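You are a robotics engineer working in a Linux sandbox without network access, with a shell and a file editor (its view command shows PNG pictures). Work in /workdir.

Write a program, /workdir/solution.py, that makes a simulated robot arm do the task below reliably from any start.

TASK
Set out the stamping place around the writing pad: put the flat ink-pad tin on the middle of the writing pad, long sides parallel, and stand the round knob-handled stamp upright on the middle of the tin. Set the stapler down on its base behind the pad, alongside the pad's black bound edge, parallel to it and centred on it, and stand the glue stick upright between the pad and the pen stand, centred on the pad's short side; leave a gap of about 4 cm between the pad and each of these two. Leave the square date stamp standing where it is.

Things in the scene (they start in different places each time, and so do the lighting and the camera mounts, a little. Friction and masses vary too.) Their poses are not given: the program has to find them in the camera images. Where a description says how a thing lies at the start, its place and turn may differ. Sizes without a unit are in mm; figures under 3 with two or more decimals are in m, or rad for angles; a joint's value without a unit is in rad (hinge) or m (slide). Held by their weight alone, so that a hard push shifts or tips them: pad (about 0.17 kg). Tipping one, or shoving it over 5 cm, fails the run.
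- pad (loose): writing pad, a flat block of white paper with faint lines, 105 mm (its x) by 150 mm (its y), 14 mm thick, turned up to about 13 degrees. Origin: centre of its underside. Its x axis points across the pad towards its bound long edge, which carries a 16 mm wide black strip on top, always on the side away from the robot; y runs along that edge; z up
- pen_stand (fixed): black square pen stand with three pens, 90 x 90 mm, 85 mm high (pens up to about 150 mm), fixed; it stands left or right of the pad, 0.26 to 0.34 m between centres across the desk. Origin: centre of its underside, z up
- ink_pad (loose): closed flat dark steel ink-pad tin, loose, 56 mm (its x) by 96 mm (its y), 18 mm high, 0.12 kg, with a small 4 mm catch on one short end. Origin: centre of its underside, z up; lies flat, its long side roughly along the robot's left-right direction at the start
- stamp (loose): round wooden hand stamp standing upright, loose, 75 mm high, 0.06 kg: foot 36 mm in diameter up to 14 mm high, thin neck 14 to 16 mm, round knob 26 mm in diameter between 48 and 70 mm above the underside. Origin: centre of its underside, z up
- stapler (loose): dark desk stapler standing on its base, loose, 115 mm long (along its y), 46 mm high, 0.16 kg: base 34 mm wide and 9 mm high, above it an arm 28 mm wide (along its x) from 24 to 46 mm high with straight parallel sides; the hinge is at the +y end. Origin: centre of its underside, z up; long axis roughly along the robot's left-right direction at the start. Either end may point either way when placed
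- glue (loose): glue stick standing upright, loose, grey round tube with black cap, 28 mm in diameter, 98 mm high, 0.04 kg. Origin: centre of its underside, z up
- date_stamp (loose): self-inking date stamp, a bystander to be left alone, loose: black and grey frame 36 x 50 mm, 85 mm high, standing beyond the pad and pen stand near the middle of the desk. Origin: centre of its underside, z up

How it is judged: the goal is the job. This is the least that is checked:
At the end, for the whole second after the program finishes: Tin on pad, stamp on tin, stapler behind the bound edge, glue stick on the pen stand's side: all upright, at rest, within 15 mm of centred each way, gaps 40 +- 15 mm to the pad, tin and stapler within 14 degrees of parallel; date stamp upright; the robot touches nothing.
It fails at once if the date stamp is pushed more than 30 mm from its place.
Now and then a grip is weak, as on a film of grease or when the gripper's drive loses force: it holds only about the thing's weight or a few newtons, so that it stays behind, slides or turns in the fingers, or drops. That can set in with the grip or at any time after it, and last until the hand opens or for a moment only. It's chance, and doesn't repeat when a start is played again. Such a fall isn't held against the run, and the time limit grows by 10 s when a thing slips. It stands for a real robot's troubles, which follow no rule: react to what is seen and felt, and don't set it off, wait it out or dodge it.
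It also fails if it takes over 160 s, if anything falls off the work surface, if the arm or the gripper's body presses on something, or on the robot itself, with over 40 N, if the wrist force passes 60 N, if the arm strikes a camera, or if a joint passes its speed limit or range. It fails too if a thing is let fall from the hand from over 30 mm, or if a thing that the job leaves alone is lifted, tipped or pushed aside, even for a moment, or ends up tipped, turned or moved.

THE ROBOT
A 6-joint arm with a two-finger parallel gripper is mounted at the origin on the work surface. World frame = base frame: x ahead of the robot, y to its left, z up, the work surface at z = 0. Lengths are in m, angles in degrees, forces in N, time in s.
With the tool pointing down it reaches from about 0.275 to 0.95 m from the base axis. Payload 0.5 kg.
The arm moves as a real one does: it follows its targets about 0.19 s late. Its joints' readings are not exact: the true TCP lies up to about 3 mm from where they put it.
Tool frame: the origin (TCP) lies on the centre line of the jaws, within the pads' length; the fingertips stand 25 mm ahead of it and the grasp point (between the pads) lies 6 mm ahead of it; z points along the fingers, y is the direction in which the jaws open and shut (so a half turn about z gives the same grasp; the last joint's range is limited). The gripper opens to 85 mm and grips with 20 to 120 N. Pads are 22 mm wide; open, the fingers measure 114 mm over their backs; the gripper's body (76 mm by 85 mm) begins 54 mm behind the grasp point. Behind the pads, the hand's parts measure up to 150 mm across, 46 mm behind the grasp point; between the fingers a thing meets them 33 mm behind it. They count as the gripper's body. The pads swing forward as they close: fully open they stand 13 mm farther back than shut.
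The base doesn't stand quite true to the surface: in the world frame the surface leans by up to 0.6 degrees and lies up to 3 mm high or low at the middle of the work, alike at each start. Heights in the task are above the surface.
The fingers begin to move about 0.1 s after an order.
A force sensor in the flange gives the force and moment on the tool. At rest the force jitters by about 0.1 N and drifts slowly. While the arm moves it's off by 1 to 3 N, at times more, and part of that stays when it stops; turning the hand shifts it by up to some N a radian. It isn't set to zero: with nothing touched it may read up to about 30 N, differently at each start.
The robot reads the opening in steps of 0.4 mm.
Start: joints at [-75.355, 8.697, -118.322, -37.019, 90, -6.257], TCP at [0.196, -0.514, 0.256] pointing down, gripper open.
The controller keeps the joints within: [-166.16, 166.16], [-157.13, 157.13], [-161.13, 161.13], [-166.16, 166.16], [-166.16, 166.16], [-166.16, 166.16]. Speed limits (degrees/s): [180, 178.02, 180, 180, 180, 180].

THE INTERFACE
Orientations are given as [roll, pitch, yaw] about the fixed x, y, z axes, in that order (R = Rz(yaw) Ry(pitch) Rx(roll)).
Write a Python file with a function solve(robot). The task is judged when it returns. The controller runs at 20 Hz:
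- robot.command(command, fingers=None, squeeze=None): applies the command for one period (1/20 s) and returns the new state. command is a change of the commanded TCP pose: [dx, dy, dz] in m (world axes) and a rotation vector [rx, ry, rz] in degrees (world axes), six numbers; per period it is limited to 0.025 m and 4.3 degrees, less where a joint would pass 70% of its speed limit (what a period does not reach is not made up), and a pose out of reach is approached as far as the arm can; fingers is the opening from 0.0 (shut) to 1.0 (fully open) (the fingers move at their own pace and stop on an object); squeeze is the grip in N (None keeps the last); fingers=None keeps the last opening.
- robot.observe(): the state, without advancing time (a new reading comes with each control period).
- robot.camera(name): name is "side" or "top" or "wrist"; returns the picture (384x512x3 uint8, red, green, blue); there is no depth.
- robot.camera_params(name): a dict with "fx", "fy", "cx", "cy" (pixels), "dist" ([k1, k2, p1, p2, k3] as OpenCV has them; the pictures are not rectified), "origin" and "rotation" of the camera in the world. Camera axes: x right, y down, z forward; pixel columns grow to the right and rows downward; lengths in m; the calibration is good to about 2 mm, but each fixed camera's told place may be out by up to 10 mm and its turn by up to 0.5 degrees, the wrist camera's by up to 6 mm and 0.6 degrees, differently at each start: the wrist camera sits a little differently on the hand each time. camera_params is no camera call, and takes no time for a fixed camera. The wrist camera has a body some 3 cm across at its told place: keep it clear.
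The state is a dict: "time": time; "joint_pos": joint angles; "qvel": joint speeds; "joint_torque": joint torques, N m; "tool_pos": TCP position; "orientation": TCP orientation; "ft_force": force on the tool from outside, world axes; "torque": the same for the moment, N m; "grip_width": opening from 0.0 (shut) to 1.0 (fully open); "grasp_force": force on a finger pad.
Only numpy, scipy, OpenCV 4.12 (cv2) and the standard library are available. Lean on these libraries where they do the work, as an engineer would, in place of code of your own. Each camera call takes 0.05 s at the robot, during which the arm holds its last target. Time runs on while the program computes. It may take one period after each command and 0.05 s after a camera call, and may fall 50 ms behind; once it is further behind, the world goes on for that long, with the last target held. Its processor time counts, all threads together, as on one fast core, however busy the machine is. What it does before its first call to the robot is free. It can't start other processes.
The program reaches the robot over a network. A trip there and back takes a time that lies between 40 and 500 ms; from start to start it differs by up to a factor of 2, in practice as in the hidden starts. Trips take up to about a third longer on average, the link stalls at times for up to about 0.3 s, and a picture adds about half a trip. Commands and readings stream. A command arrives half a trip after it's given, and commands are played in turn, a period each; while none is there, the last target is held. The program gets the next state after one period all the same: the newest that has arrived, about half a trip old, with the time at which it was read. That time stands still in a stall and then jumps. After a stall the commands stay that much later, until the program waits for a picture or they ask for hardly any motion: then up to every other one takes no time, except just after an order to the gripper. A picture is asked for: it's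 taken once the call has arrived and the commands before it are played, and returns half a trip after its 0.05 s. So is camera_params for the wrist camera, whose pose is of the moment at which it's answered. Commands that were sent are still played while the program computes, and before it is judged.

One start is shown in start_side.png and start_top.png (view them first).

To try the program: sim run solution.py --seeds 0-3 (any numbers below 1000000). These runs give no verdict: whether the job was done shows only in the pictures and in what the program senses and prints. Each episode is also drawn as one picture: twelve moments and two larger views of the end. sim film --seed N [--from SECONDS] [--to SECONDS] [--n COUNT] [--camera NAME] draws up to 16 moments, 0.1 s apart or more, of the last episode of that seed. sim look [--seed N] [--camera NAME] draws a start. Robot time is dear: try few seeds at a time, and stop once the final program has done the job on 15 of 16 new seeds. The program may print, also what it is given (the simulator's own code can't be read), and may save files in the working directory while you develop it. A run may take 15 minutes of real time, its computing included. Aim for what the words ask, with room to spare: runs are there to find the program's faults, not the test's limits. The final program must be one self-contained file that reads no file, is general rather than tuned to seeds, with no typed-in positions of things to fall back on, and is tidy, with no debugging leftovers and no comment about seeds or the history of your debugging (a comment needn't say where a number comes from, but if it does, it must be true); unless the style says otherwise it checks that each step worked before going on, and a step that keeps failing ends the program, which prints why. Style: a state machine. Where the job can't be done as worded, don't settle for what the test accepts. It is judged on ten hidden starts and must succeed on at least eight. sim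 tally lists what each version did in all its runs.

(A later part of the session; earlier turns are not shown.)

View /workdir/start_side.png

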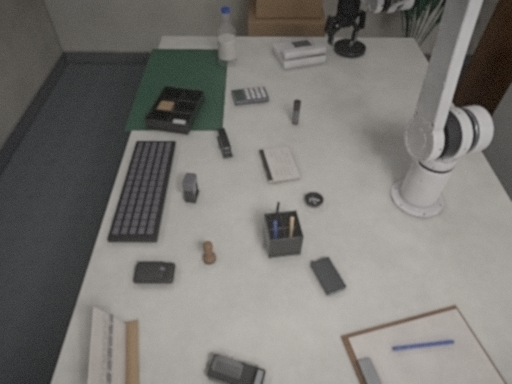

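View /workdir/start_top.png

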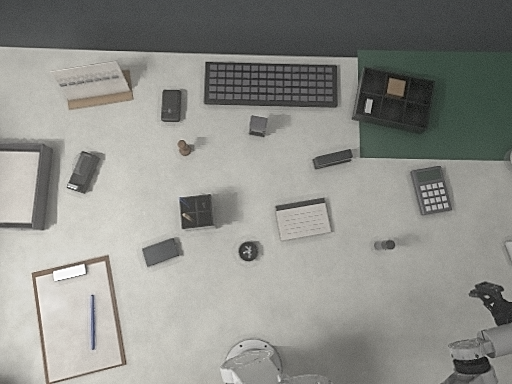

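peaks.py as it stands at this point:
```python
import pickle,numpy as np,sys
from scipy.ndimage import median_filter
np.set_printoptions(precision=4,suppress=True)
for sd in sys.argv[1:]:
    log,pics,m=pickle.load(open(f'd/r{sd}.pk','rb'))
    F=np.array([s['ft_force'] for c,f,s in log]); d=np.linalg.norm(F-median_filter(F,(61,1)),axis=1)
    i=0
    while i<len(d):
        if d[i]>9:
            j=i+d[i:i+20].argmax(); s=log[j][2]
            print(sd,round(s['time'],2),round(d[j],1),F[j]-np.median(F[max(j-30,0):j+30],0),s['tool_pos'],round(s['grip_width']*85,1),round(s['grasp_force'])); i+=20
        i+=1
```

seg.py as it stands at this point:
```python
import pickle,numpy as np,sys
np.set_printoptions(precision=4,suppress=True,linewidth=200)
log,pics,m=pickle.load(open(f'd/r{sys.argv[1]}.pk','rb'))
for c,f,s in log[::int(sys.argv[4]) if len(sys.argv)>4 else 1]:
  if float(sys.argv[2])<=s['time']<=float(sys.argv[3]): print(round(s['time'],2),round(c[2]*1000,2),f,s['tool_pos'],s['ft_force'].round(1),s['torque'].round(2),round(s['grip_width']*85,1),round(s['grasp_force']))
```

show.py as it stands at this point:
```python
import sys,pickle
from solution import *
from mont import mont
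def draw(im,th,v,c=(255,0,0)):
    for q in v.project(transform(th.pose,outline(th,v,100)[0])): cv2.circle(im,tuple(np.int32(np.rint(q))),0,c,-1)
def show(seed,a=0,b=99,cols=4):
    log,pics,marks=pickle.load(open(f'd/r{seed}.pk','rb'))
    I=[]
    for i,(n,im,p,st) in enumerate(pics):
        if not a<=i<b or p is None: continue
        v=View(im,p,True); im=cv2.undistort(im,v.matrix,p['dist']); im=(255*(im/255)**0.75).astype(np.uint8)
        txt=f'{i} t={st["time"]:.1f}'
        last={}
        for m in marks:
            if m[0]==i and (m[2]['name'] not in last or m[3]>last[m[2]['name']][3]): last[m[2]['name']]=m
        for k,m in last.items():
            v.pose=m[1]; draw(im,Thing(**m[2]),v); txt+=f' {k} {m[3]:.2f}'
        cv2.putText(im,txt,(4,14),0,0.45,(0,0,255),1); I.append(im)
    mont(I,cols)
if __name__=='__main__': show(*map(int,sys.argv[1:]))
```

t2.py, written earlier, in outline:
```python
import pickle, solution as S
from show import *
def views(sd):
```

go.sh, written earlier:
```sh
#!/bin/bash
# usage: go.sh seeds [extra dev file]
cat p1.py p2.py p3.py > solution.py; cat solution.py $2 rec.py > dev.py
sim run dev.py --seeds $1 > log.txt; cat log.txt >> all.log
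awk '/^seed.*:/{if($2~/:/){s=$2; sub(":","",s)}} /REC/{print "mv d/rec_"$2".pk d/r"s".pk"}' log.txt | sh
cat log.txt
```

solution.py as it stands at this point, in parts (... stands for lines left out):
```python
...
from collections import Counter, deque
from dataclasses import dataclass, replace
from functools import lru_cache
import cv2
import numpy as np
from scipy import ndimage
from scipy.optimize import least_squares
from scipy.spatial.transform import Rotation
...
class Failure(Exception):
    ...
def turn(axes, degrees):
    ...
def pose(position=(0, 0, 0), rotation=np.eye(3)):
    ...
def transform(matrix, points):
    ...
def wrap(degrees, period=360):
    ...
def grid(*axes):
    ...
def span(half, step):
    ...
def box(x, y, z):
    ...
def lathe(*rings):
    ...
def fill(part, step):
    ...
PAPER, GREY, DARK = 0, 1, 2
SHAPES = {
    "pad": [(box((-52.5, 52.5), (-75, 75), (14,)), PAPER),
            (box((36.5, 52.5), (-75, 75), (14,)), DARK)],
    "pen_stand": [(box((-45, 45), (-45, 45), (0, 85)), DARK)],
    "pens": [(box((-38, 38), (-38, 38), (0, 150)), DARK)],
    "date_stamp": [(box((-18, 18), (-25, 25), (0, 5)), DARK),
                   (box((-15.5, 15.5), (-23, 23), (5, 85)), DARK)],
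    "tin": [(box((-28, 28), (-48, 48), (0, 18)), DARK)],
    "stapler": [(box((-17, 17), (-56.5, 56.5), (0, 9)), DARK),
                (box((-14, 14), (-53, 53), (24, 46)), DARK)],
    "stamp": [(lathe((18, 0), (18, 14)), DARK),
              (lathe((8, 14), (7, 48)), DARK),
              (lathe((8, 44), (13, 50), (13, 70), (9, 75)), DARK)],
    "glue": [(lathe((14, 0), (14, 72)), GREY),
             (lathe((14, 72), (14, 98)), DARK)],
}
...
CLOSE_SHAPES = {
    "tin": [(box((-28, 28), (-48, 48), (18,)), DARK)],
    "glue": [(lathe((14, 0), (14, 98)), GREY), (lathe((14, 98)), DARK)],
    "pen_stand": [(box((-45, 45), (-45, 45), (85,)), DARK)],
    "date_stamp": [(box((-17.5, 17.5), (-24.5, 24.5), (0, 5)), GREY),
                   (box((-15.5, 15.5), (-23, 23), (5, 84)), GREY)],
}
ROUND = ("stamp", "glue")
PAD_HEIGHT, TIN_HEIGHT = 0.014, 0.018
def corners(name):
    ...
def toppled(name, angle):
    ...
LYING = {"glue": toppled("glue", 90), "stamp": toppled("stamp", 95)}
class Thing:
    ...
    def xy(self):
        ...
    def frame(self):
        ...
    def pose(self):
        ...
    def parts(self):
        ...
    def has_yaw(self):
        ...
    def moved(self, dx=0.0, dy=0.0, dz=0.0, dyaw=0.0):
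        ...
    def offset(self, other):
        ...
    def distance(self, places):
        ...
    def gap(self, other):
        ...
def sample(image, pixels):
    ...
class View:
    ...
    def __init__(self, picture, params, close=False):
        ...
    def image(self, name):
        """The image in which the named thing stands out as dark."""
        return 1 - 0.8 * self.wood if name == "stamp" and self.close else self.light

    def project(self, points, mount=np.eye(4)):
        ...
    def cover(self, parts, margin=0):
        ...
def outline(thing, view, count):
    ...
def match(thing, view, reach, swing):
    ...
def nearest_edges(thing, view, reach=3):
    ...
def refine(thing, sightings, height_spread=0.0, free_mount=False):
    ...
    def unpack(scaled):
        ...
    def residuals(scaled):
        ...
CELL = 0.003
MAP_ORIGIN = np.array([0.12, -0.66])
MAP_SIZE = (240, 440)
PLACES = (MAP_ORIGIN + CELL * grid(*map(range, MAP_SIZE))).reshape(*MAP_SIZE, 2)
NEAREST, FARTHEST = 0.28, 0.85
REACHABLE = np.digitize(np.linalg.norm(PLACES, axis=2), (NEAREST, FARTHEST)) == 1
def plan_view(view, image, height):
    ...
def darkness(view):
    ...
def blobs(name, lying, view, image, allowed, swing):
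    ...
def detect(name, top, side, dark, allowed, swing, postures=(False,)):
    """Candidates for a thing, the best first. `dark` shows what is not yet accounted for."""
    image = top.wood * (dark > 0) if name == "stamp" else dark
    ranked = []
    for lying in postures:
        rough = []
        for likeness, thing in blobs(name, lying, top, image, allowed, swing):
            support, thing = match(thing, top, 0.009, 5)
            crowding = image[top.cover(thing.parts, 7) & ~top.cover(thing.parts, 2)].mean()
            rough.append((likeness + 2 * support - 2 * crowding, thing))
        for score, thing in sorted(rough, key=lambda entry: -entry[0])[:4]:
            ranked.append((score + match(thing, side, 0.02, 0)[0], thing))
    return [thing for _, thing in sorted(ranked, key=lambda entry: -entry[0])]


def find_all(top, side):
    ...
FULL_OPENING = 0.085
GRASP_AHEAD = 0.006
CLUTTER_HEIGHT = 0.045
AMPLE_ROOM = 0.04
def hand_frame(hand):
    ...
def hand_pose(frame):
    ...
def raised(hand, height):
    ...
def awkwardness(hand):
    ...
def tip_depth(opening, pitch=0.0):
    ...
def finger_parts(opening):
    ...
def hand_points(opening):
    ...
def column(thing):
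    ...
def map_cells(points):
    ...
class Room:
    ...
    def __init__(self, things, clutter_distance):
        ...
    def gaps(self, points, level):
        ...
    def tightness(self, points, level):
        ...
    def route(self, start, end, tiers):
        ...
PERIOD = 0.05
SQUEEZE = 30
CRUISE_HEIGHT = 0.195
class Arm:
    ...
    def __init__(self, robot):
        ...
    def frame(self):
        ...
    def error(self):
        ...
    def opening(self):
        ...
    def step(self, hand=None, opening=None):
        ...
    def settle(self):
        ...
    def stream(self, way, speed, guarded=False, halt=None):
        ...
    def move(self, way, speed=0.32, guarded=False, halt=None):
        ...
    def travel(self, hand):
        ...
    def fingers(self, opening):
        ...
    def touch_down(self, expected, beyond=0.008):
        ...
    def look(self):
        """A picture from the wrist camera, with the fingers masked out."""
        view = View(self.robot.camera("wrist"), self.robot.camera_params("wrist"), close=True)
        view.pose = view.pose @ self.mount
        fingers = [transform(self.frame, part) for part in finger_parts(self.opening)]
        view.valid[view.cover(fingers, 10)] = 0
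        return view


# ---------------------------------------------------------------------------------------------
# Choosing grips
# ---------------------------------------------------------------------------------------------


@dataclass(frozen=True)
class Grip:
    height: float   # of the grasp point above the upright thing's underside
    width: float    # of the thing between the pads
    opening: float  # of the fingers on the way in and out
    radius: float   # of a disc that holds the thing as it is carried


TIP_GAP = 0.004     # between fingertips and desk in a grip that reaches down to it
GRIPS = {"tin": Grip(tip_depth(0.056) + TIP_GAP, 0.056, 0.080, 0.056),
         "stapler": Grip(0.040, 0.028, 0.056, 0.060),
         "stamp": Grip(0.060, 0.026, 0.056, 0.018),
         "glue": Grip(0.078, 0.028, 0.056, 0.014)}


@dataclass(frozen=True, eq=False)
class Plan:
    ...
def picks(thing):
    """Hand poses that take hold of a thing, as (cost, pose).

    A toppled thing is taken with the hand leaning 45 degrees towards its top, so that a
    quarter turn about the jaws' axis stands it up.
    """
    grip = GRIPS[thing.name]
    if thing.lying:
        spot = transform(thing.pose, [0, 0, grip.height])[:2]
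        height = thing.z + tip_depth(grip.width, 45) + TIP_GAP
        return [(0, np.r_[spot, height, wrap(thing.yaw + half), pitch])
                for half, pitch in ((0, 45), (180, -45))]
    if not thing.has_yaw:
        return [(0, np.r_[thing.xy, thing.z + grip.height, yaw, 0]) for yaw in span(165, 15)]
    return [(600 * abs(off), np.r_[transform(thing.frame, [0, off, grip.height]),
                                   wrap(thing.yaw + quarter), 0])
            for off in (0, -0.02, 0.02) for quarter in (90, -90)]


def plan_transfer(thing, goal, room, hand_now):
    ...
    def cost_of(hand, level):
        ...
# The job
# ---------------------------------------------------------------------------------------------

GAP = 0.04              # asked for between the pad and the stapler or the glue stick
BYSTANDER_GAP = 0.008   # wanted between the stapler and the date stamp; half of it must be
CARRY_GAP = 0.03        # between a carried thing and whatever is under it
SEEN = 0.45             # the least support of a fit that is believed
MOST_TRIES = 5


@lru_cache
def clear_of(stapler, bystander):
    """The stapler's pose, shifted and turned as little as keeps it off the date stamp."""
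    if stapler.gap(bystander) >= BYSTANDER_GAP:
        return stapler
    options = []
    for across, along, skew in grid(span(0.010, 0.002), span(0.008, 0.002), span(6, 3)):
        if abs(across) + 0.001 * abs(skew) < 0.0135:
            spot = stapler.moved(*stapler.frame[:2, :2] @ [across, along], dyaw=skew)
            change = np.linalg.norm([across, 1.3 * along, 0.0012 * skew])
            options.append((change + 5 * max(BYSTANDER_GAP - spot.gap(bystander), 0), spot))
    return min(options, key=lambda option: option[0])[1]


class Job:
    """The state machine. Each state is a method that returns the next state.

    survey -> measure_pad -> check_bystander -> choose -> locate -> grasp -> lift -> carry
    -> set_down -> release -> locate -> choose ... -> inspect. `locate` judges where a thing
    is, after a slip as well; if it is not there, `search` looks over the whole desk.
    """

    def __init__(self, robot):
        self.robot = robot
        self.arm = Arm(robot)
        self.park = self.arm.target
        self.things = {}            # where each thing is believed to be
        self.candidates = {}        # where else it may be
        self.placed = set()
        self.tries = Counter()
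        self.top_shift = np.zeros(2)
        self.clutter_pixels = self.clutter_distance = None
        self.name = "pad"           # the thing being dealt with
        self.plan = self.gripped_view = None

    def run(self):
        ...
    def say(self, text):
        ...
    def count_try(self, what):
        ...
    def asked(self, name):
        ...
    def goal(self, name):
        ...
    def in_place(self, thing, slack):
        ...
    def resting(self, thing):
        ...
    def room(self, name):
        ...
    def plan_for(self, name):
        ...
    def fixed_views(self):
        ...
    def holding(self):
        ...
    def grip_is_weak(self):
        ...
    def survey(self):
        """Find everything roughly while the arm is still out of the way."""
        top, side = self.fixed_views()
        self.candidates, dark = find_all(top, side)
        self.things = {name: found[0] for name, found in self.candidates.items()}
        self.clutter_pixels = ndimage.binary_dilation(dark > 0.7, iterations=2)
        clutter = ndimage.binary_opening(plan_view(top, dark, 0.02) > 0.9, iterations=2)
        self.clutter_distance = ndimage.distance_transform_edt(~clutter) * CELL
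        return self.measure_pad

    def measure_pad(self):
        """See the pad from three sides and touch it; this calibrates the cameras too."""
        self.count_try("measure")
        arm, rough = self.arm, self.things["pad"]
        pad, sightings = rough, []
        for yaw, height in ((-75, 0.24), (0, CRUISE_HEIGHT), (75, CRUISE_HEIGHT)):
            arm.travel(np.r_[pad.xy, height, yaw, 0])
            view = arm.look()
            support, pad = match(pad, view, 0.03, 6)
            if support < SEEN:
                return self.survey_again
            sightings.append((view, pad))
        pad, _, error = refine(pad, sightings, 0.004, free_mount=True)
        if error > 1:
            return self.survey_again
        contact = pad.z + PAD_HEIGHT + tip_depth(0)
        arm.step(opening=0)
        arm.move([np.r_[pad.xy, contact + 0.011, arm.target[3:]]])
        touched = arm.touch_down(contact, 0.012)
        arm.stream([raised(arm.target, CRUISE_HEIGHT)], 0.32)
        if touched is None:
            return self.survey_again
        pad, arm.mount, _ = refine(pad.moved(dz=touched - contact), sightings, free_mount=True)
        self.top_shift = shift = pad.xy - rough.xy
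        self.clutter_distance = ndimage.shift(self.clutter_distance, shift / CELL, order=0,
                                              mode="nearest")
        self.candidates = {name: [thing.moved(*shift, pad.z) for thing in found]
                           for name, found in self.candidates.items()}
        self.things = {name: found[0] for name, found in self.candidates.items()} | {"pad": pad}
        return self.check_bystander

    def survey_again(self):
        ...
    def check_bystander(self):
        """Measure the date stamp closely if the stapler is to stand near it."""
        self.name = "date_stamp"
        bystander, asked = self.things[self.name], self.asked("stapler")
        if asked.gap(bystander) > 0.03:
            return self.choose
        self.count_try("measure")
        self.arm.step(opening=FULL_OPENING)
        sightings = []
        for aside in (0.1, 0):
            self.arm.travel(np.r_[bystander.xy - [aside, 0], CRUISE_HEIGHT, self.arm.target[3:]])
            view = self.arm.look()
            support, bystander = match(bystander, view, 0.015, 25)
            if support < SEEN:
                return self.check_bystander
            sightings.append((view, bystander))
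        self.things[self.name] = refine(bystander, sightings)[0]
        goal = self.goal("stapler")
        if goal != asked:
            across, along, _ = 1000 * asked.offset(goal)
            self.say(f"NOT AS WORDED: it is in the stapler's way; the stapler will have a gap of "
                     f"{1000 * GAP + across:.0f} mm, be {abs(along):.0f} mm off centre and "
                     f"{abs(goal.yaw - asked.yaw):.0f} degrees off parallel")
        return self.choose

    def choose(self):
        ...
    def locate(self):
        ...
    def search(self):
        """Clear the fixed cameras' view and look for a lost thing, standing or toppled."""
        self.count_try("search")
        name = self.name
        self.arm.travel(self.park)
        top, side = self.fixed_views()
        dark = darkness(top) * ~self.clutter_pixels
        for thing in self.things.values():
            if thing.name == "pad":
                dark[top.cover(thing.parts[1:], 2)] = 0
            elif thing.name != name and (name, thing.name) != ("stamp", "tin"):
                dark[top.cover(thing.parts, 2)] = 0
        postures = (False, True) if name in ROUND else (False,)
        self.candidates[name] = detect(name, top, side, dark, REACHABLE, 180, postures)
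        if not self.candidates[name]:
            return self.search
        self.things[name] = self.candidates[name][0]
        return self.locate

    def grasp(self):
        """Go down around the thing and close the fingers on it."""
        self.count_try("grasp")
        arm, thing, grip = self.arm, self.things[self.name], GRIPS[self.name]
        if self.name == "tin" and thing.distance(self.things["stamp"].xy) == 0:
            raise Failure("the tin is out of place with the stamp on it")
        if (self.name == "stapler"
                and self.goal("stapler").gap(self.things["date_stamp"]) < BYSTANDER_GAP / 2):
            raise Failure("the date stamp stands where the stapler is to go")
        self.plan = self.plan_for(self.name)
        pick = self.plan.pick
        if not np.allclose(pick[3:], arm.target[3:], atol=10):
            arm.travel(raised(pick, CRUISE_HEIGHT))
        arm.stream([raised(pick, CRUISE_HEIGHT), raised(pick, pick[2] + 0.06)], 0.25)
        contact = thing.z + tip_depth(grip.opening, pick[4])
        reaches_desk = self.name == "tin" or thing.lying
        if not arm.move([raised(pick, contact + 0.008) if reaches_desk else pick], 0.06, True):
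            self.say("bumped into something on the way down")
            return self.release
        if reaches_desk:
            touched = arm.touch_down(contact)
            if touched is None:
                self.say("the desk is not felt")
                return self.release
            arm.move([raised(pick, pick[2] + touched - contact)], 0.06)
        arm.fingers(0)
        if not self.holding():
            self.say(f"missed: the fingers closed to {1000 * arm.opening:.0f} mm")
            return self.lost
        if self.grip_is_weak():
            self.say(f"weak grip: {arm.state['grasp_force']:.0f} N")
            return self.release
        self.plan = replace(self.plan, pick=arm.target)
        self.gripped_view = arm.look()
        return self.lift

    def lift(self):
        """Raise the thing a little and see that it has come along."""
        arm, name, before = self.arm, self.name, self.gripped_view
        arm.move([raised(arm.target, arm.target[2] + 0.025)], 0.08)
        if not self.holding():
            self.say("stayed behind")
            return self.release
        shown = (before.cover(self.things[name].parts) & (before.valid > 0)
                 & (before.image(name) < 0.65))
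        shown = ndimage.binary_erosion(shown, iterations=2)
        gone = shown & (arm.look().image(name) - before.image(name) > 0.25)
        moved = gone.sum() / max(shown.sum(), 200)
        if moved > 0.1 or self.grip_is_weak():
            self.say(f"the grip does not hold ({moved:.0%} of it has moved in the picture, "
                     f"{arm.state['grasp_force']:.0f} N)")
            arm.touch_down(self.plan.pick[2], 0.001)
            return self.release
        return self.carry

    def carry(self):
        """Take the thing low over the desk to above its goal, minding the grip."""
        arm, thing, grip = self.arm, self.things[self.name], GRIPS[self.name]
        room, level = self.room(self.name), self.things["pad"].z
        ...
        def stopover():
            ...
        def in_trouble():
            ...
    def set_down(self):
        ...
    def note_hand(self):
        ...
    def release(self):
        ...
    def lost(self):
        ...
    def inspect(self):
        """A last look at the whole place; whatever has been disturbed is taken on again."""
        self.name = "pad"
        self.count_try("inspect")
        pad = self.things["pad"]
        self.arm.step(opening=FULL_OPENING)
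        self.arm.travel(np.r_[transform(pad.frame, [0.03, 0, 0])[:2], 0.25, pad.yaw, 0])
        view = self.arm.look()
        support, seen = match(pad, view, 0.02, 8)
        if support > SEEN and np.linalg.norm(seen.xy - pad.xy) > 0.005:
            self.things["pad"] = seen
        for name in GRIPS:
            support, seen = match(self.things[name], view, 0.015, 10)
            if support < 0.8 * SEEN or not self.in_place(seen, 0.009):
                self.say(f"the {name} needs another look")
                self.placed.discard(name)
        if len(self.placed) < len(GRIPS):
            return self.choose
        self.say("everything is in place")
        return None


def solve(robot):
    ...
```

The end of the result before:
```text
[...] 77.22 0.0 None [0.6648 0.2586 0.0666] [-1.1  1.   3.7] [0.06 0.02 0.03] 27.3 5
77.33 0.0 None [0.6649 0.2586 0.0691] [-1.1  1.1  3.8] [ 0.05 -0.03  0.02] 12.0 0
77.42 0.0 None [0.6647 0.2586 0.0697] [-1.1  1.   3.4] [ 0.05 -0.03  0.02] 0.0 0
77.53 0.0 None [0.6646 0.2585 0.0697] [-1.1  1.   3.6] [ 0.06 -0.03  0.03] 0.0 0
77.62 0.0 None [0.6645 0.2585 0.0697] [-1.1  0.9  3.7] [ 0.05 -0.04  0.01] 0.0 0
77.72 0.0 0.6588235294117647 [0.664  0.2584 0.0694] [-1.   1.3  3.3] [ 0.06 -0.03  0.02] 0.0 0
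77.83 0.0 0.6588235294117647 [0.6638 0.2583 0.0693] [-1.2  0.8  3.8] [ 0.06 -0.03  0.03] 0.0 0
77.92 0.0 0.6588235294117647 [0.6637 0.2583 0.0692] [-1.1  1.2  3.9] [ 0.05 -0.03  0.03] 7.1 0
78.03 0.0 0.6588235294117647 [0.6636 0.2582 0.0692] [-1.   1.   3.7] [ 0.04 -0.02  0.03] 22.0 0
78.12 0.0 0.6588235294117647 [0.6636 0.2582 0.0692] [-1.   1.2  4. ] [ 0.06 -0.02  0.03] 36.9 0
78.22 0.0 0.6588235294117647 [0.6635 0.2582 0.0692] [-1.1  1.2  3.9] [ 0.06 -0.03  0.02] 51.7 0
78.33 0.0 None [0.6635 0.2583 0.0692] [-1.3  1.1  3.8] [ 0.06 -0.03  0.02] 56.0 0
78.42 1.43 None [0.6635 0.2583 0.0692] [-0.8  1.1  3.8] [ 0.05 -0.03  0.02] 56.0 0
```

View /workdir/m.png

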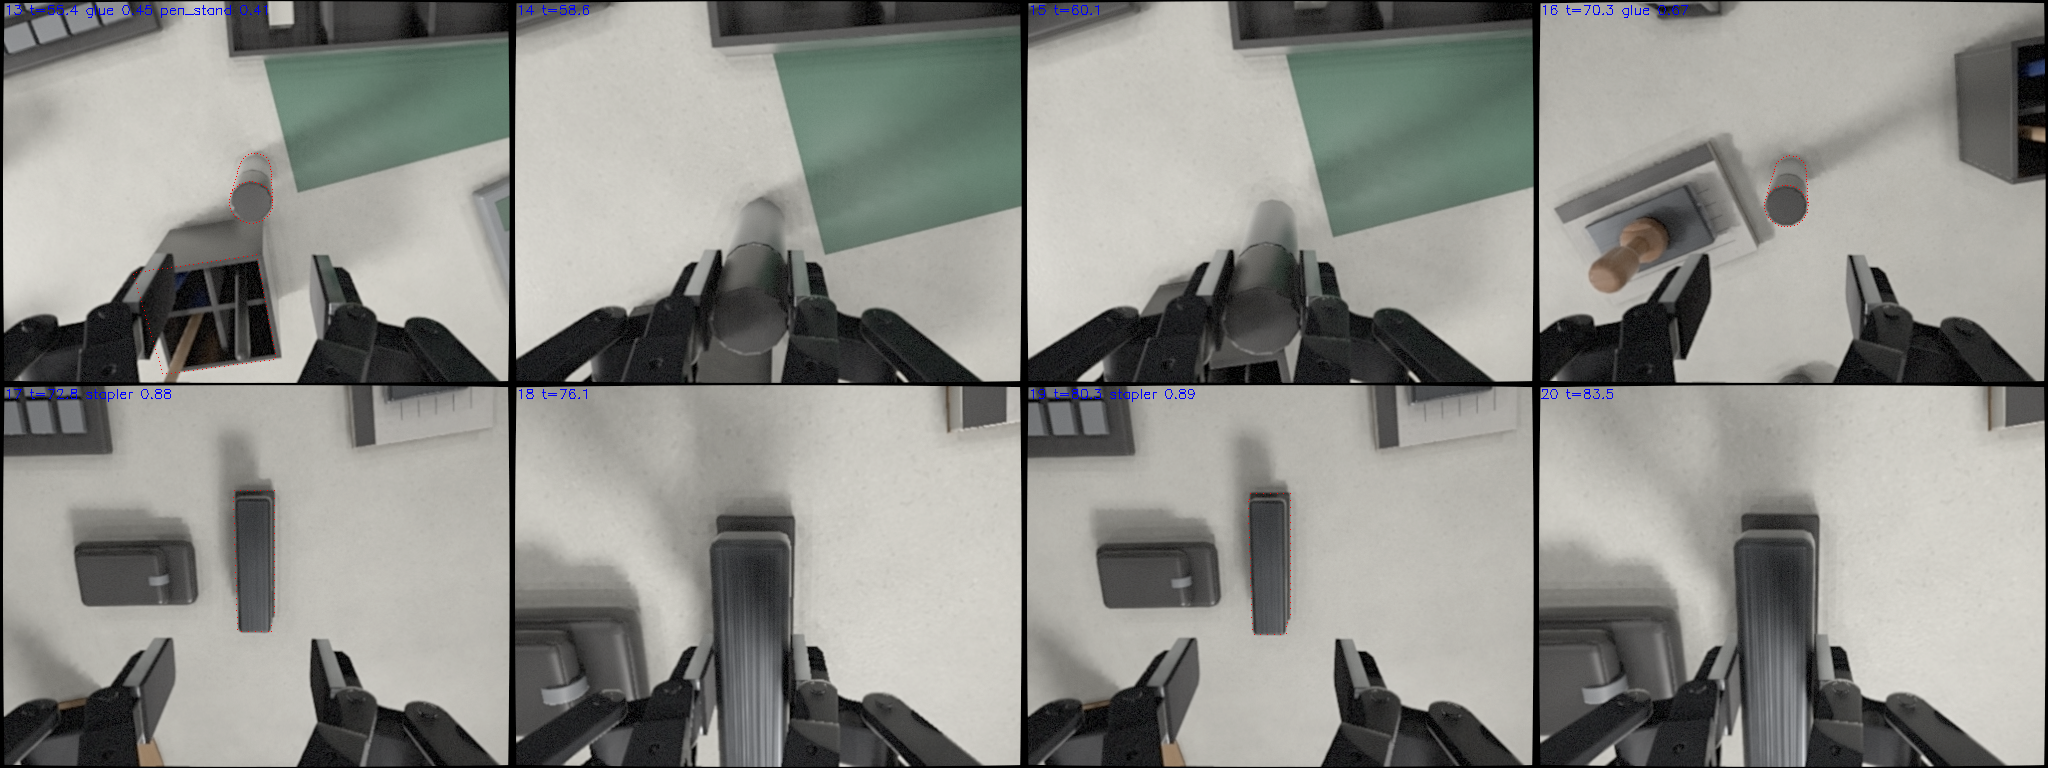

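```bash
cd /workdir; cat > ed.py <<'E'
class Ed:
    def __init__(s): s.s=open('solution.py').read()
    def rep(s,a,b):
        assert a in s.s,a
        s.s=s.s.replace(a,b)
    def between(s,a,b,new):
        i=s.s.index(a); j=s.s.index(b,i); s.s=s.s[:i]+new+s.s[j:]
    def save(s): open('solution.py','w').write(s.s)
E
python3 - <<'E'
from ed import Ed
e=Ed()
e.rep("0.056, 0.080, 0.056)","0.056, 0.078, 0.056)")
e.rep("Grip(0.040, 0.028, 0.056,","Grip(0.040, 0.028, 0.050,")
e.rep("0.026, 0.056, 0.018","0.026, 0.052, 0.018"); e.rep("0.028, 0.056, 0.014","0.028, 0.052, 0.014")
e.rep("MOST_TRIES = 5\n","GLUE_SEEN = 0.33        # the glue stick's tube is hardly darker than the desk\nMOST_TRIES = 5\n")
e.rep('''        if support < SEEN:
            self.say(f"not seen''','''        if support < (GLUE_SEEN if name == "glue" else SEEN):
            self.say(f"not seen''')
e.rep("support < 0.8 * SEEN or","support < GLUE_SEEN or")
e.between("        arm.fingers(0)\n        if not self.holding():","        shown = (before",'''        self.plan = replace(self.plan, pick=arm.target)
        return self.close

    def close(self):
        """Close the fingers and feel that they hold the thing firmly."""
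        self.count_try("close")
        arm = self.arm
        arm.fingers(0)
        self.gripped_view = arm.look()
        arm.step()
        if not self.holding():
            self.say(f"missed: the fingers closed to {1000 * arm.opening:.0f} mm")
            return self.lost
        if self.grip_is_weak():
            self.say(f"weak grip ({arm.state['grasp_force']:.0f} N); taking hold again")
            arm.fingers(GRIPS[self.name].opening)
            return self.close
        return self.lift

    def lift(self):
        """Raise the thing a little and see that it has come along."""
        arm, name, before = self.arm, self.name, self.gripped_view
        firm = arm.move([raised(arm.target, arm.target[2] + 0.025)], 0.08, halt=self.grip_is_weak)
        if not self.holding():
            self.say("stayed behind")
            return self.release
''')
e.rep("if moved > 0.1 or self.grip_is_weak():","if moved > 0.1 or not firm or self.grip_is_weak():")
e.rep('"""Go down around the thing and close the fingers on it."""','"""Bring the open fingers down around the thing."""')
e.rep("MOST_TRIES = 5","MOST_TRIES = 6")
e.rep('''grasp -> lift -> carry
    -> set_down''','''grasp -> close -> lift
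    -> carry -> set_down''')
e.save()
E
cat > inj.py <<'E'

# dev-only: drop things on the way by opening the fingers for a moment
CARRY_GAP = 0.022
_todo = {"glue": 22, "stamp": 22}
_carry = Job.carry
def carry(self):
    n = _todo.pop(self.name, None)
    if n is None: return _carry(self)
    r = self.arm.robot; cmd = r.command; k = [0]; w = self.arm.state["grip_width"]
    def command(c, fingers=None, squeeze=None):
        k[0] += 1
        low = r.st["tool_pos"][2] - 0.006 - GRIPS[self.name].height < 0.024
        if k[0] == n and not low: k[0] -= 1
        elif k[0] == n: fingers = w + 0.04; print("INJECT", r.st["tool_pos"])
        if k[0] == n + 4: fingers = 0.0
        return cmd(c, fingers=fingers, squeeze=squeeze)
    r.command = command
    try: return _carry(self)
    finally: r.command = cmd
Job.carry = carry
E
cat > f.sh <<'E'
grep -v -E ': (locate|grasp|close|lift|carry|set_down|release|choose|survey|measure_pad|check_bystander|inspect)$|printed:|REC|drawn'
E
./go.sh 3 inj.py | sh f.sh;  python3 peaks.py 3
```

```text
seed 3: ran (132.72 s, 6.97 s of it while the program computed)
  peaks (forces smoothed over 0.04 s; joint_speed as a share of its limit): {'wrist_N': 13.96, 'joint_speed': 0.48}
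      15.4 s  glue: upright -87, -315 mm from its goal (support 0.62)
    INJECT [ 0.3594 -0.3936  0.1072]
      22.4 s  glue: interrupted; going on higher
      30.0 s  glue: not seen here (support 0.16)
      30.0 s  glue: search
      38.1 s  glue: lying 123, 475 mm from its goal (support 0.43)
      66.0 s  glue: not seen here (support 0.04)
      66.0 s  glue: search
      72.1 s  glue: upright -104, -5 mm from its goal (support 0.46)
      75.7 s  glue: missed: the fingers closed to 0 mm
      75.7 s  glue: lost
      76.2 s  glue: search
      82.6 s  glue: lying -102, -12 mm from its goal (support 0.47)
      91.7 s  glue: missed: the fingers closed to 34 mm
      91.7 s  glue: lost
      92.0 s  glue: search
      98.8 s  glue: lying -101, -12 mm from its goal (support 0.49)
     107.5 s  glue: missed: the fingers closed to 35 mm
     107.5 s  glue: lost
     107.8 s  glue: search
     114.7 s  glue: lying -104, -12 mm from its goal (support 0.54)
     123.6 s  glue: missed: the fingers closed to 34 mm
     123.6 s  glue: lost
     123.9 s  glue: search
     131.0 s  glue: lying -105, -12 mm from its goal (support 0.52)
    Stopped: glue: 'grasp' did not succeed in 6 tries
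1 run
3 27.77 14.7 [-0.7538  1.5053 14.5975] [ 0.4503 -0.1072  0.1067] 26.9 30
3 90.01 11.6 [-1.1442  4.8178 10.4529] [ 0.3395 -0.0867  0.0206] 52.1 5
3 105.97 11.3 [-1.1525  5.0898 10.0288] [ 0.3406 -0.0864  0.0206] 52.1 5
3 121.82 12.2 [-1.5597  5.4418 10.848 ] [ 0.3395 -0.0859  0.0206] 52.1 5
```

```bash
cd /workdir; python3 seg.py 3 20.8 23 2; python3 show.py 3 6 30 5; sim film --seed 3 --from 20 --to 70 --n 16
```

View /workdir/m.png

```text
20.82 -0.08 None [ 0.362  -0.4217  0.1072] [ 0.1 -0.4 -0.8] [-0.01 -0.   -0.01] 27.3 31
20.93 -0.08 None [ 0.3621 -0.4217  0.1073] [ 0.8 -0.6 -0.6] [-0.    0.01 -0.01] 27.3 31
21.02 -0.08 None [ 0.363  -0.4208  0.1084] [ 0.1 -0.9 -0.9] [-0.05 -0.02 -0.01] 27.3 31
21.12 -0.01 None [ 0.3625 -0.4143  0.1086] [ 0.9 -1.1 -0.2] [-0.06 -0.01 -0.02] 27.3 31
21.23 0.0 None [ 0.3604 -0.4015  0.1075] [ 0.5 -0.7 -0.5] [-0.04 -0.01 -0.  ] 27.3 31
21.32 0.0 0.360983606557377 [ 0.3584 -0.3854  0.107 ] [ 0.5 -0.2 -1.8] [-0.01  0.01 -0.01] 27.3 31
21.43 0.0 None [ 0.3568 -0.3683  0.1071] [-0.3 -0.1 -0.1] [-0.02 -0.    0.  ] 27.3 31
21.52 0.0 0.0 [ 0.3554 -0.3508  0.1073] [ 0.2 -1.3  0.2] [-0.02 -0.   -0.02] 30.5 0
21.62 0.0 None [ 0.354  -0.3332  0.1074] [ 0.5 -0.3  0.4] [ 0.04 -0.    0.  ] 30.8 0
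21.73 0.0 None [ 0.3528 -0.3211  0.1074] [ 0.9 -0.5  2.1] [-0.02 -0.01 -0.01] 26.9 29
21.82 0.0 None [ 0.3526 -0.3171  0.1074] [ 0.6 -0.8  1.4] [-0.06  0.   -0.01] 26.9 29
21.93 0.0 None [ 0.3526 -0.3159  0.1073] [ 0.7 -1.1  1.9] [-0.14 -0.1  -0.01] 26.9 29
22.02 0.0 None [ 0.3526 -0.3155  0.1072] [ 0.8 -1.2  2.3] [-0.16 -0.13 -0.  ] 26.9 30
22.12 0.0 None [ 0.3524 -0.3152  0.1072] [ 1.3 -1.5  2.6] [-0.17 -0.17 -0.  ] 26.9 30
22.23 0.0 None [ 0.3523 -0.315   0.1071] [ 1.1 -1.4  3.1] [-0.19 -0.18 -0.  ] 26.9 30
22.32 0.0 None [ 0.3523 -0.3148  0.1071] [ 1.3 -1.1  3.7] [-0.2  -0.21  0.01] 26.9 30
22.43 0.0 None [ 0.3522 -0.3147  0.1071] [ 1.2 -1.3  3.8] [-0.2  -0.23  0.01] 26.9 30
22.52 1.07 None [ 0.3522 -0.3146  0.107 ] [ 1.5 -1.6  4.5] [-0.2  -0.24  0.01] 26.9 30
22.62 3.21 None [ 0.3522 -0.3145  0.107 ] [ 1.4 -1.1  3.6] [-0.2  -0.21  0.  ] 26.9 30
22.73 5.36 None [ 0.3518 -0.3141  0.1074] [ 0.9 -1.2  0.7] [-0.1  -0.01 -0.01] 26.9 29
22.82 5.79 None [ 0.3508 -0.3129  0.1098] [ 0.3 -1.2 -0.9] [-0.   -0.01 -0.  ] 26.9 29
22.93 3.65 None [ 0.3499 -0.3118  0.1166] [ 0.8 -0.9  0.3] [-0.01 -0.01 -0.01] 26.9 29
picture: /workdir/pics/part_0_3.png
```

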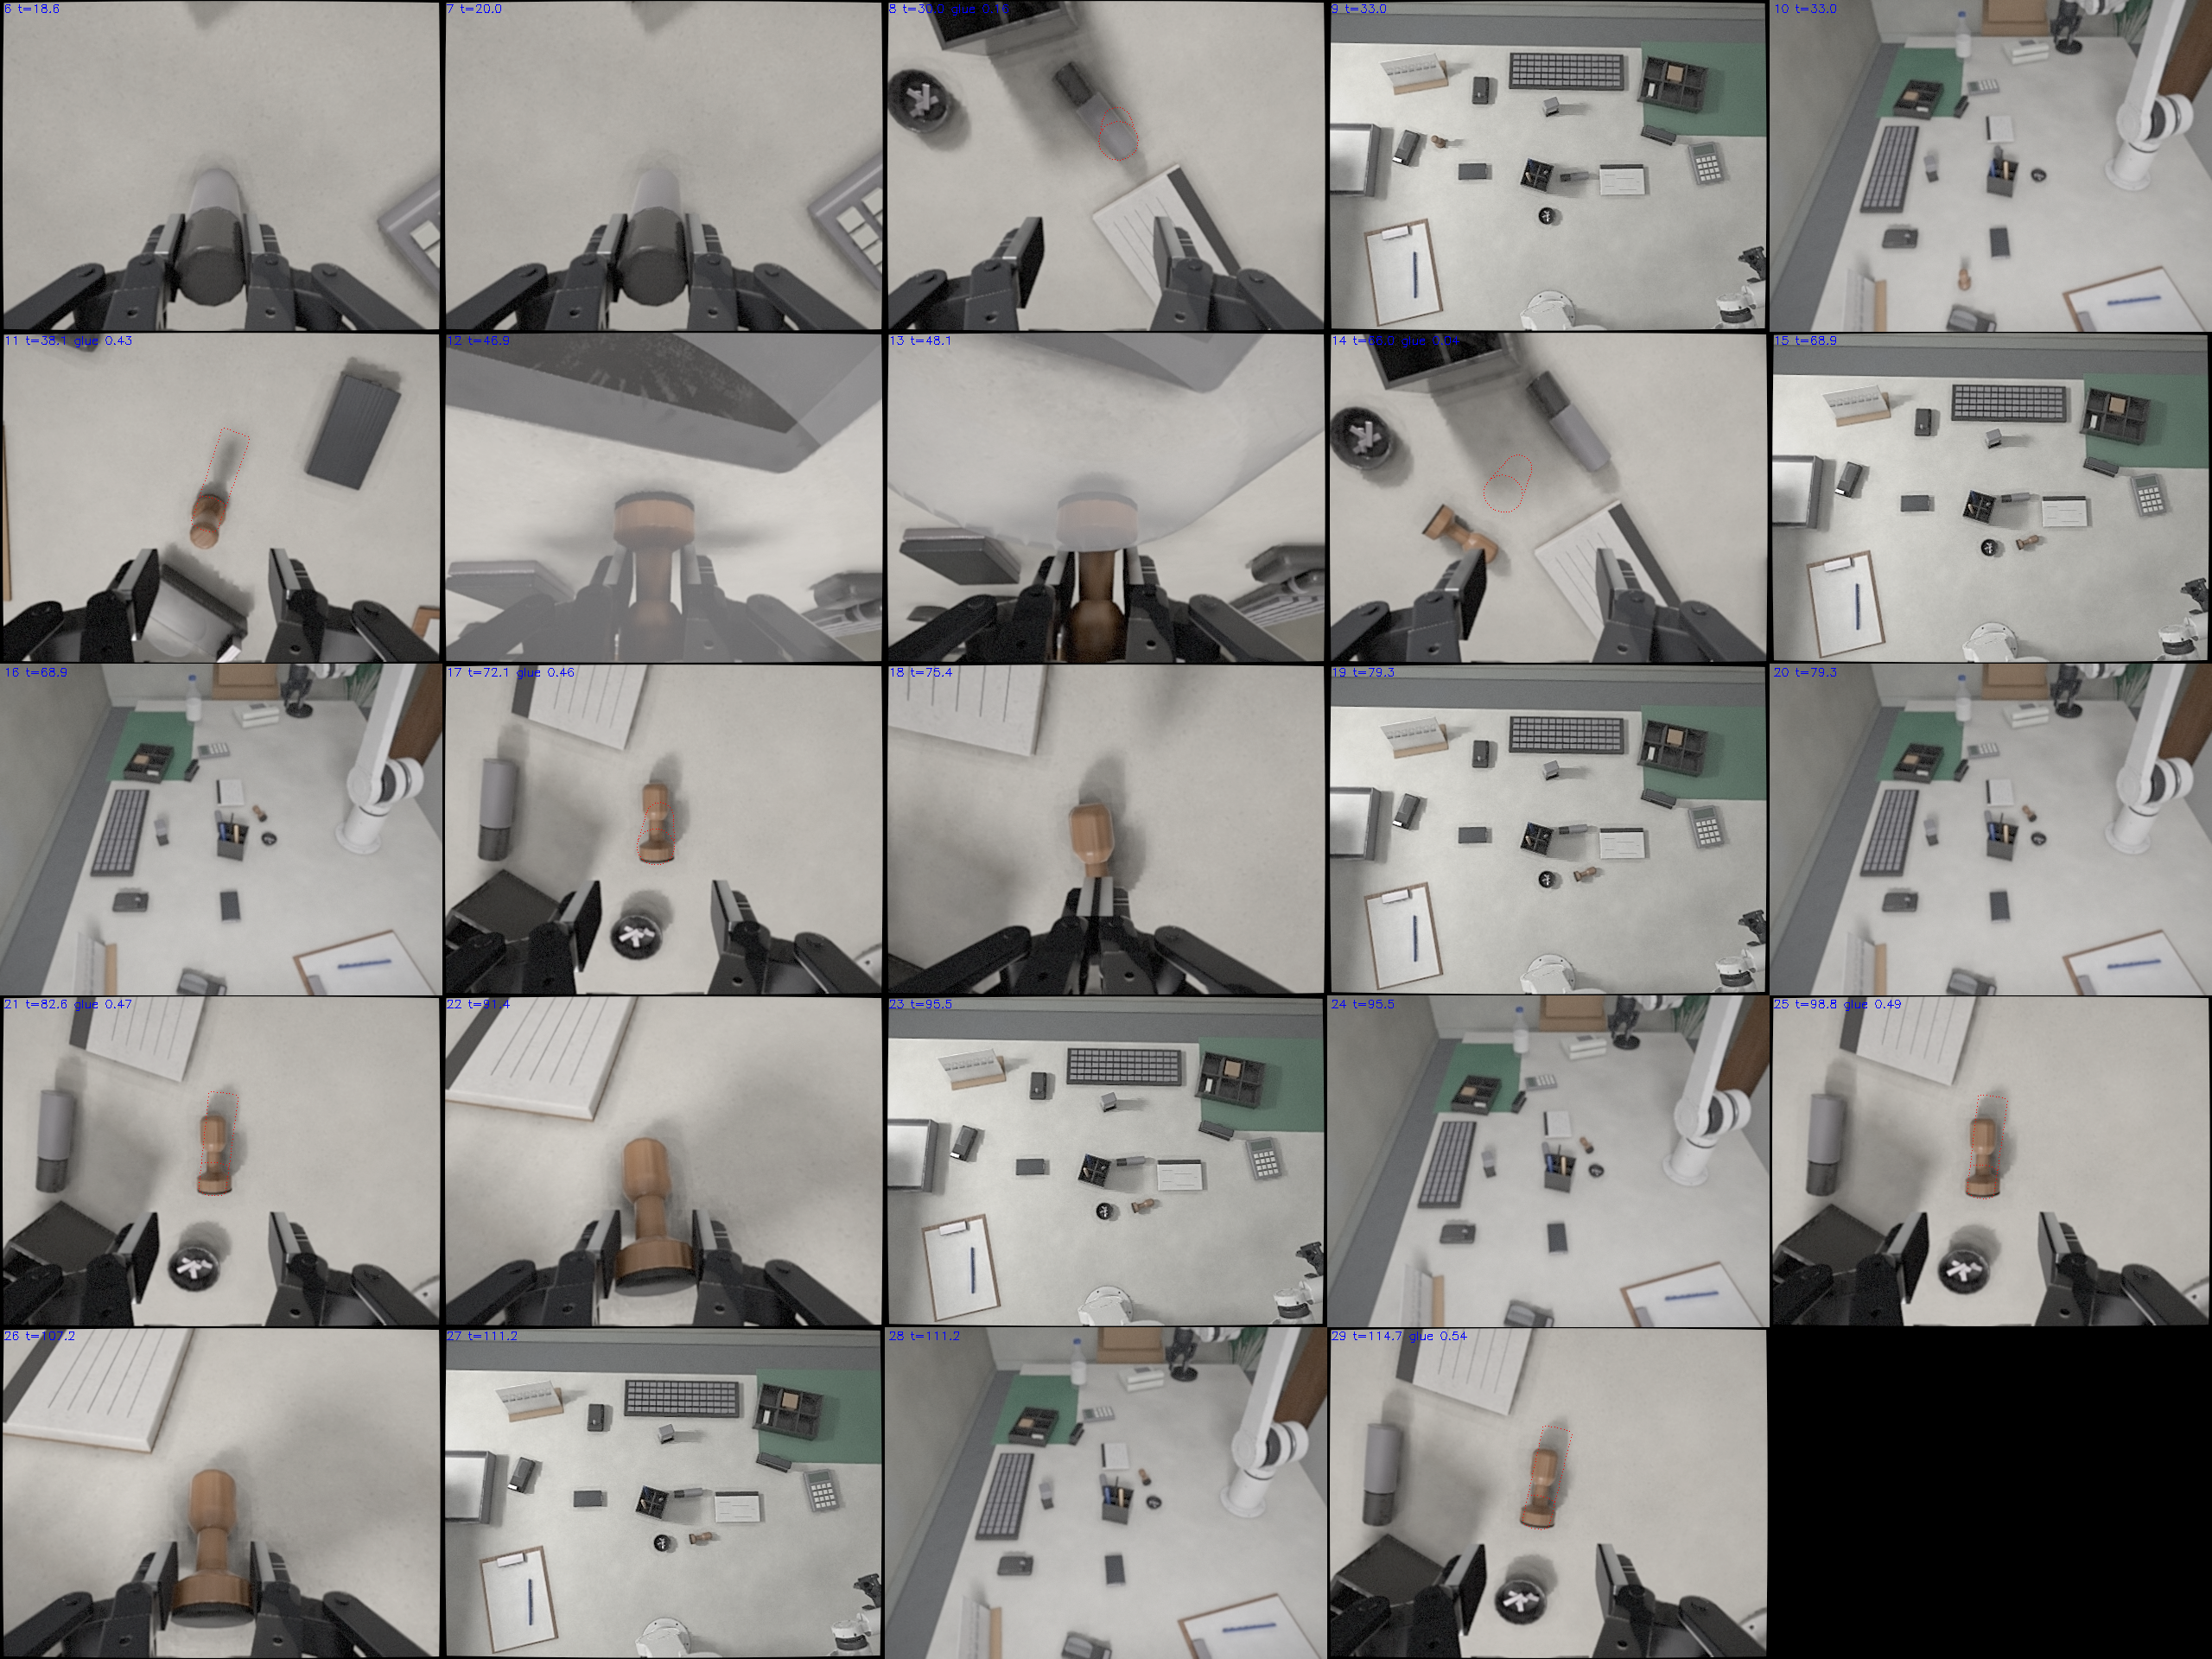

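```bash
cd /workdir; cp d/r3.pk d/r903.pk; python3 - <<'E'
from ed import Ed
e=Ed()
e.rep('''        return 1 - 0.8 * self.wood if name == "stamp" and self.close else self.light
''','''        if not self.close:
            return self.light
        if name == "stamp":
            return 1 - 0.8 * self.wood
        return np.where(self.wood > 0.7, np.float32(1), self.light)
''')
e.rep('''        self.clutter_pixels = ndimage.binary_dilation(dark > 0.7, iterations=2)
''','''        self.first_look = top, dict(self.things)
''')
e.rep("self.clutter_pixels = self.clutter_distance = None","self.first_look = self.clutter_distance = None")
e.between("        dark = darkness(top) * ~self.clutter_pixels","        postures = (False, True)",'''        first_top, first_things = self.first_look
        dark = np.clip((0.9 - top.light / first_top.light) / 0.2, 0, 1)
        vacated = first_top.cover([p for n in GRIPS for p in first_things[n].parts], 2)
        dark[vacated] = darkness(top)[vacated]
        for other in self.things.values():
            if other.name in GRIPS and other.name != name and name != "stamp":
                dark[top.cover(other.parts, 2)] = 0
''')
e.rep('''    image = top.wood * (dark > 0) if name == "stamp" else dark
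''','''    image = top.wood * (dark > 0) if name == "stamp" else dark
''')
e.rep('''        return [(0, np.r_[spot, height, wrap(thing.yaw + half), pitch])
                for half, pitch in ((0, 45), (180, -45))]''','''        camera_up = np.r_[spot, height, wrap(thing.yaw + 180), -45]
        camera_down = np.r_[spot, height, wrap(thing.yaw), 45]
        return [(0, camera_up), (10, camera_down)]''')
e.save()
E
cat > t4.py <<'E'
from t2 import *
V,marks=views(903)
log,pics,_=pickle.load(open('d/r903.pk','rb'))
f,dark=find_all(V[0],V[1])
for it,name in ((9,'glue'),(15,'glue'),(15,'stamp'),(9,'stamp'),(9,'tin'),(9,'stapler')):
    top,side=V[it],V[it+1]
    dark = np.clip((0.9 - top.light / V[0].light) / 0.2, 0, 1)
    vac=V[0].cover([p for n in GRIPS for p in f[n][0].parts],2); dark[vac]=darkness(top)[vac]
    for n in GRIPS:
        if n!=name and name!='stamp': dark[top.cover(f[n][0].parts,2)]=0
    c=detect(name,top,side,dark,REACHABLE,180,(False,True) if name in ROUND else (False,))
    print(it,name,[(round(t.x,3),round(t.y,3),round(t.yaw),t.lying) for t in c])
    for iv in ((8,) if it==9 else (14,17,21)):
        if name in ROUND:
            g=[t.moved(-.004,.0095,-.0025) for t in c]; g+=[t.moved(dyaw=180) for t in g if t.lying]
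            r=sorted([match(t,V[iv],.024,24) for t in g],key=lambda a:-a[0])
            print('   view',iv,[(round(s,2),round(t.x,3),round(t.y,3),round(t.yaw),t.lying) for s,t in r[:6]])
print(hand_frame([0,0,0,180,-45])[:3,:3].round(2))
E
python3 t4.py | sed 's/np.float64//g'
```

```text
9 glue [((0.462), (-0.084), 97, True), ((0.452), (-0.043), 0, False), ((0.437), (0.088), 0, False), ((0.204), (-0.63), 0, False), ((0.21), (-0.618), 0, False), ((0.197), (-0.66), 82, True), ((0.194), (-0.636), 95, True), ((0.163), (-0.66), 8, True)]
   view 8 [((0.46), (0.466), (-0.041), 0, False), ((0.35), (0.463), (-0.07), 96, True), ((0.28), (0.458), (-0.072), 281, True), ((0.04), (0.408), (0.068), 0, False), ((0.0), (0.171), (-0.65), 0, False), ((0.0), (0.177), (-0.638), 0, False)]
15 glue [((0.501), (-0.078), 97, True), ((0.348), (-0.126), -78, True), ((0.437), (0.089), 0, False), ((0.339), (-0.087), 0, False), ((0.486), (-0.041), 0, False), ((0.78), (-0.318), 0, False), ((0.501), (-0.096), -87, True), ((0.5), (0.042), 82, True)]
   view 14 [((0.48), (0.493), (-0.036), 0, False), ((0.45), (0.498), (-0.074), 100, True), ((0.45), (0.498), (-0.074), 100, True), ((0.38), (0.497), (-0.065), -80, True), ((0.38), (0.497), (-0.066), 280, True), ((0.34), (0.357), (-0.136), 113, True)]
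   view 17 [((0.62), (0.497), (-0.064), 97, True), ((0.62), (0.497), (-0.064), 97, True), ((0.43), (0.35), (-0.118), 113, True), ((0.42), (0.511), (0.075), 241, True), ((0.38), (0.497), (-0.063), 277, True), ((0.38), (0.496), (-0.063), -83, True)]
   view 21 [((0.61), (0.497), (-0.064), 97, True), ((0.61), (0.497), (-0.064), 97, True), ((0.43), (0.35), (-0.117), 115, True), ((0.41), (0.512), (0.074), 239, True), ((0.38), (0.496), (-0.063), -83, True), ((0.38), (0.496), (-0.063), 277, True)]
15 stamp [((0.35), (-0.119), -68, True), ((0.355), (-0.135), 0, False), ((0.339), (-0.094), 0, False), ((0.317), (-0.09), -189, True), ((0.375), (-0.12), 49, True), ((0.338), (-0.16), -145, True)]
   view 14 [((0.61), (0.347), (-0.111), -69, True), ((0.39), (0.35), (-0.112), 134, True), ((0.26), (0.328), (-0.143), -149, True), ((0.24), (0.347), (-0.132), 0, False), ((0.24), (0.322), (-0.088), -188, True), ((0.21), (0.335), (-0.094), 0, False)]
   view 17 [((0.63), (0.347), (-0.109), -68, True), ((0.44), (0.345), (-0.105), 103, True), ((0.36), (0.357), (-0.122), 0, False), ((0.3), (0.38), (-0.114), 24, True), ((0.28), (0.342), (-0.102), 0, False), ((0.27), (0.314), (-0.086), -181, True)]
   view 21 [((0.63), (0.347), (-0.109), -68, True), ((0.44), (0.346), (-0.105), 103, True), ((0.37), (0.357), (-0.123), 0, False), ((0.29), (0.38), (-0.114), 24, True), ((0.27), (0.314), (-0.085), -181, True), ((0.26), (0.342), (-0.101), 0, False)]
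9 stamp [((0.573), (0.396), 0, False), ((0.583), (0.412), 60, True)]
   view 8 [((0.0), (0.54), (0.377), 0, False), ((0.0), (0.55), (0.393), 28, True), ((0.0), (0.55), (0.393), 208, True)]
9 tin [((0.474), (0.276), -178, False), ((0.448), (-0.081), -173, False), ((0.191), (-0.669), -149, False), ((0.191), (-0.669), -149, False)]
9 stapler [((0.616), (-0.374), -18, False), ((0.464), (-0.087), -171, False), ((0.204), (-0.668), -12, False), ((0.168), (-0.666), -77, False)]
[[-0.7  0.  -0.7]
 [ 0.   1.   0. ]
 [ 0.7  0.  -0.7]]
```

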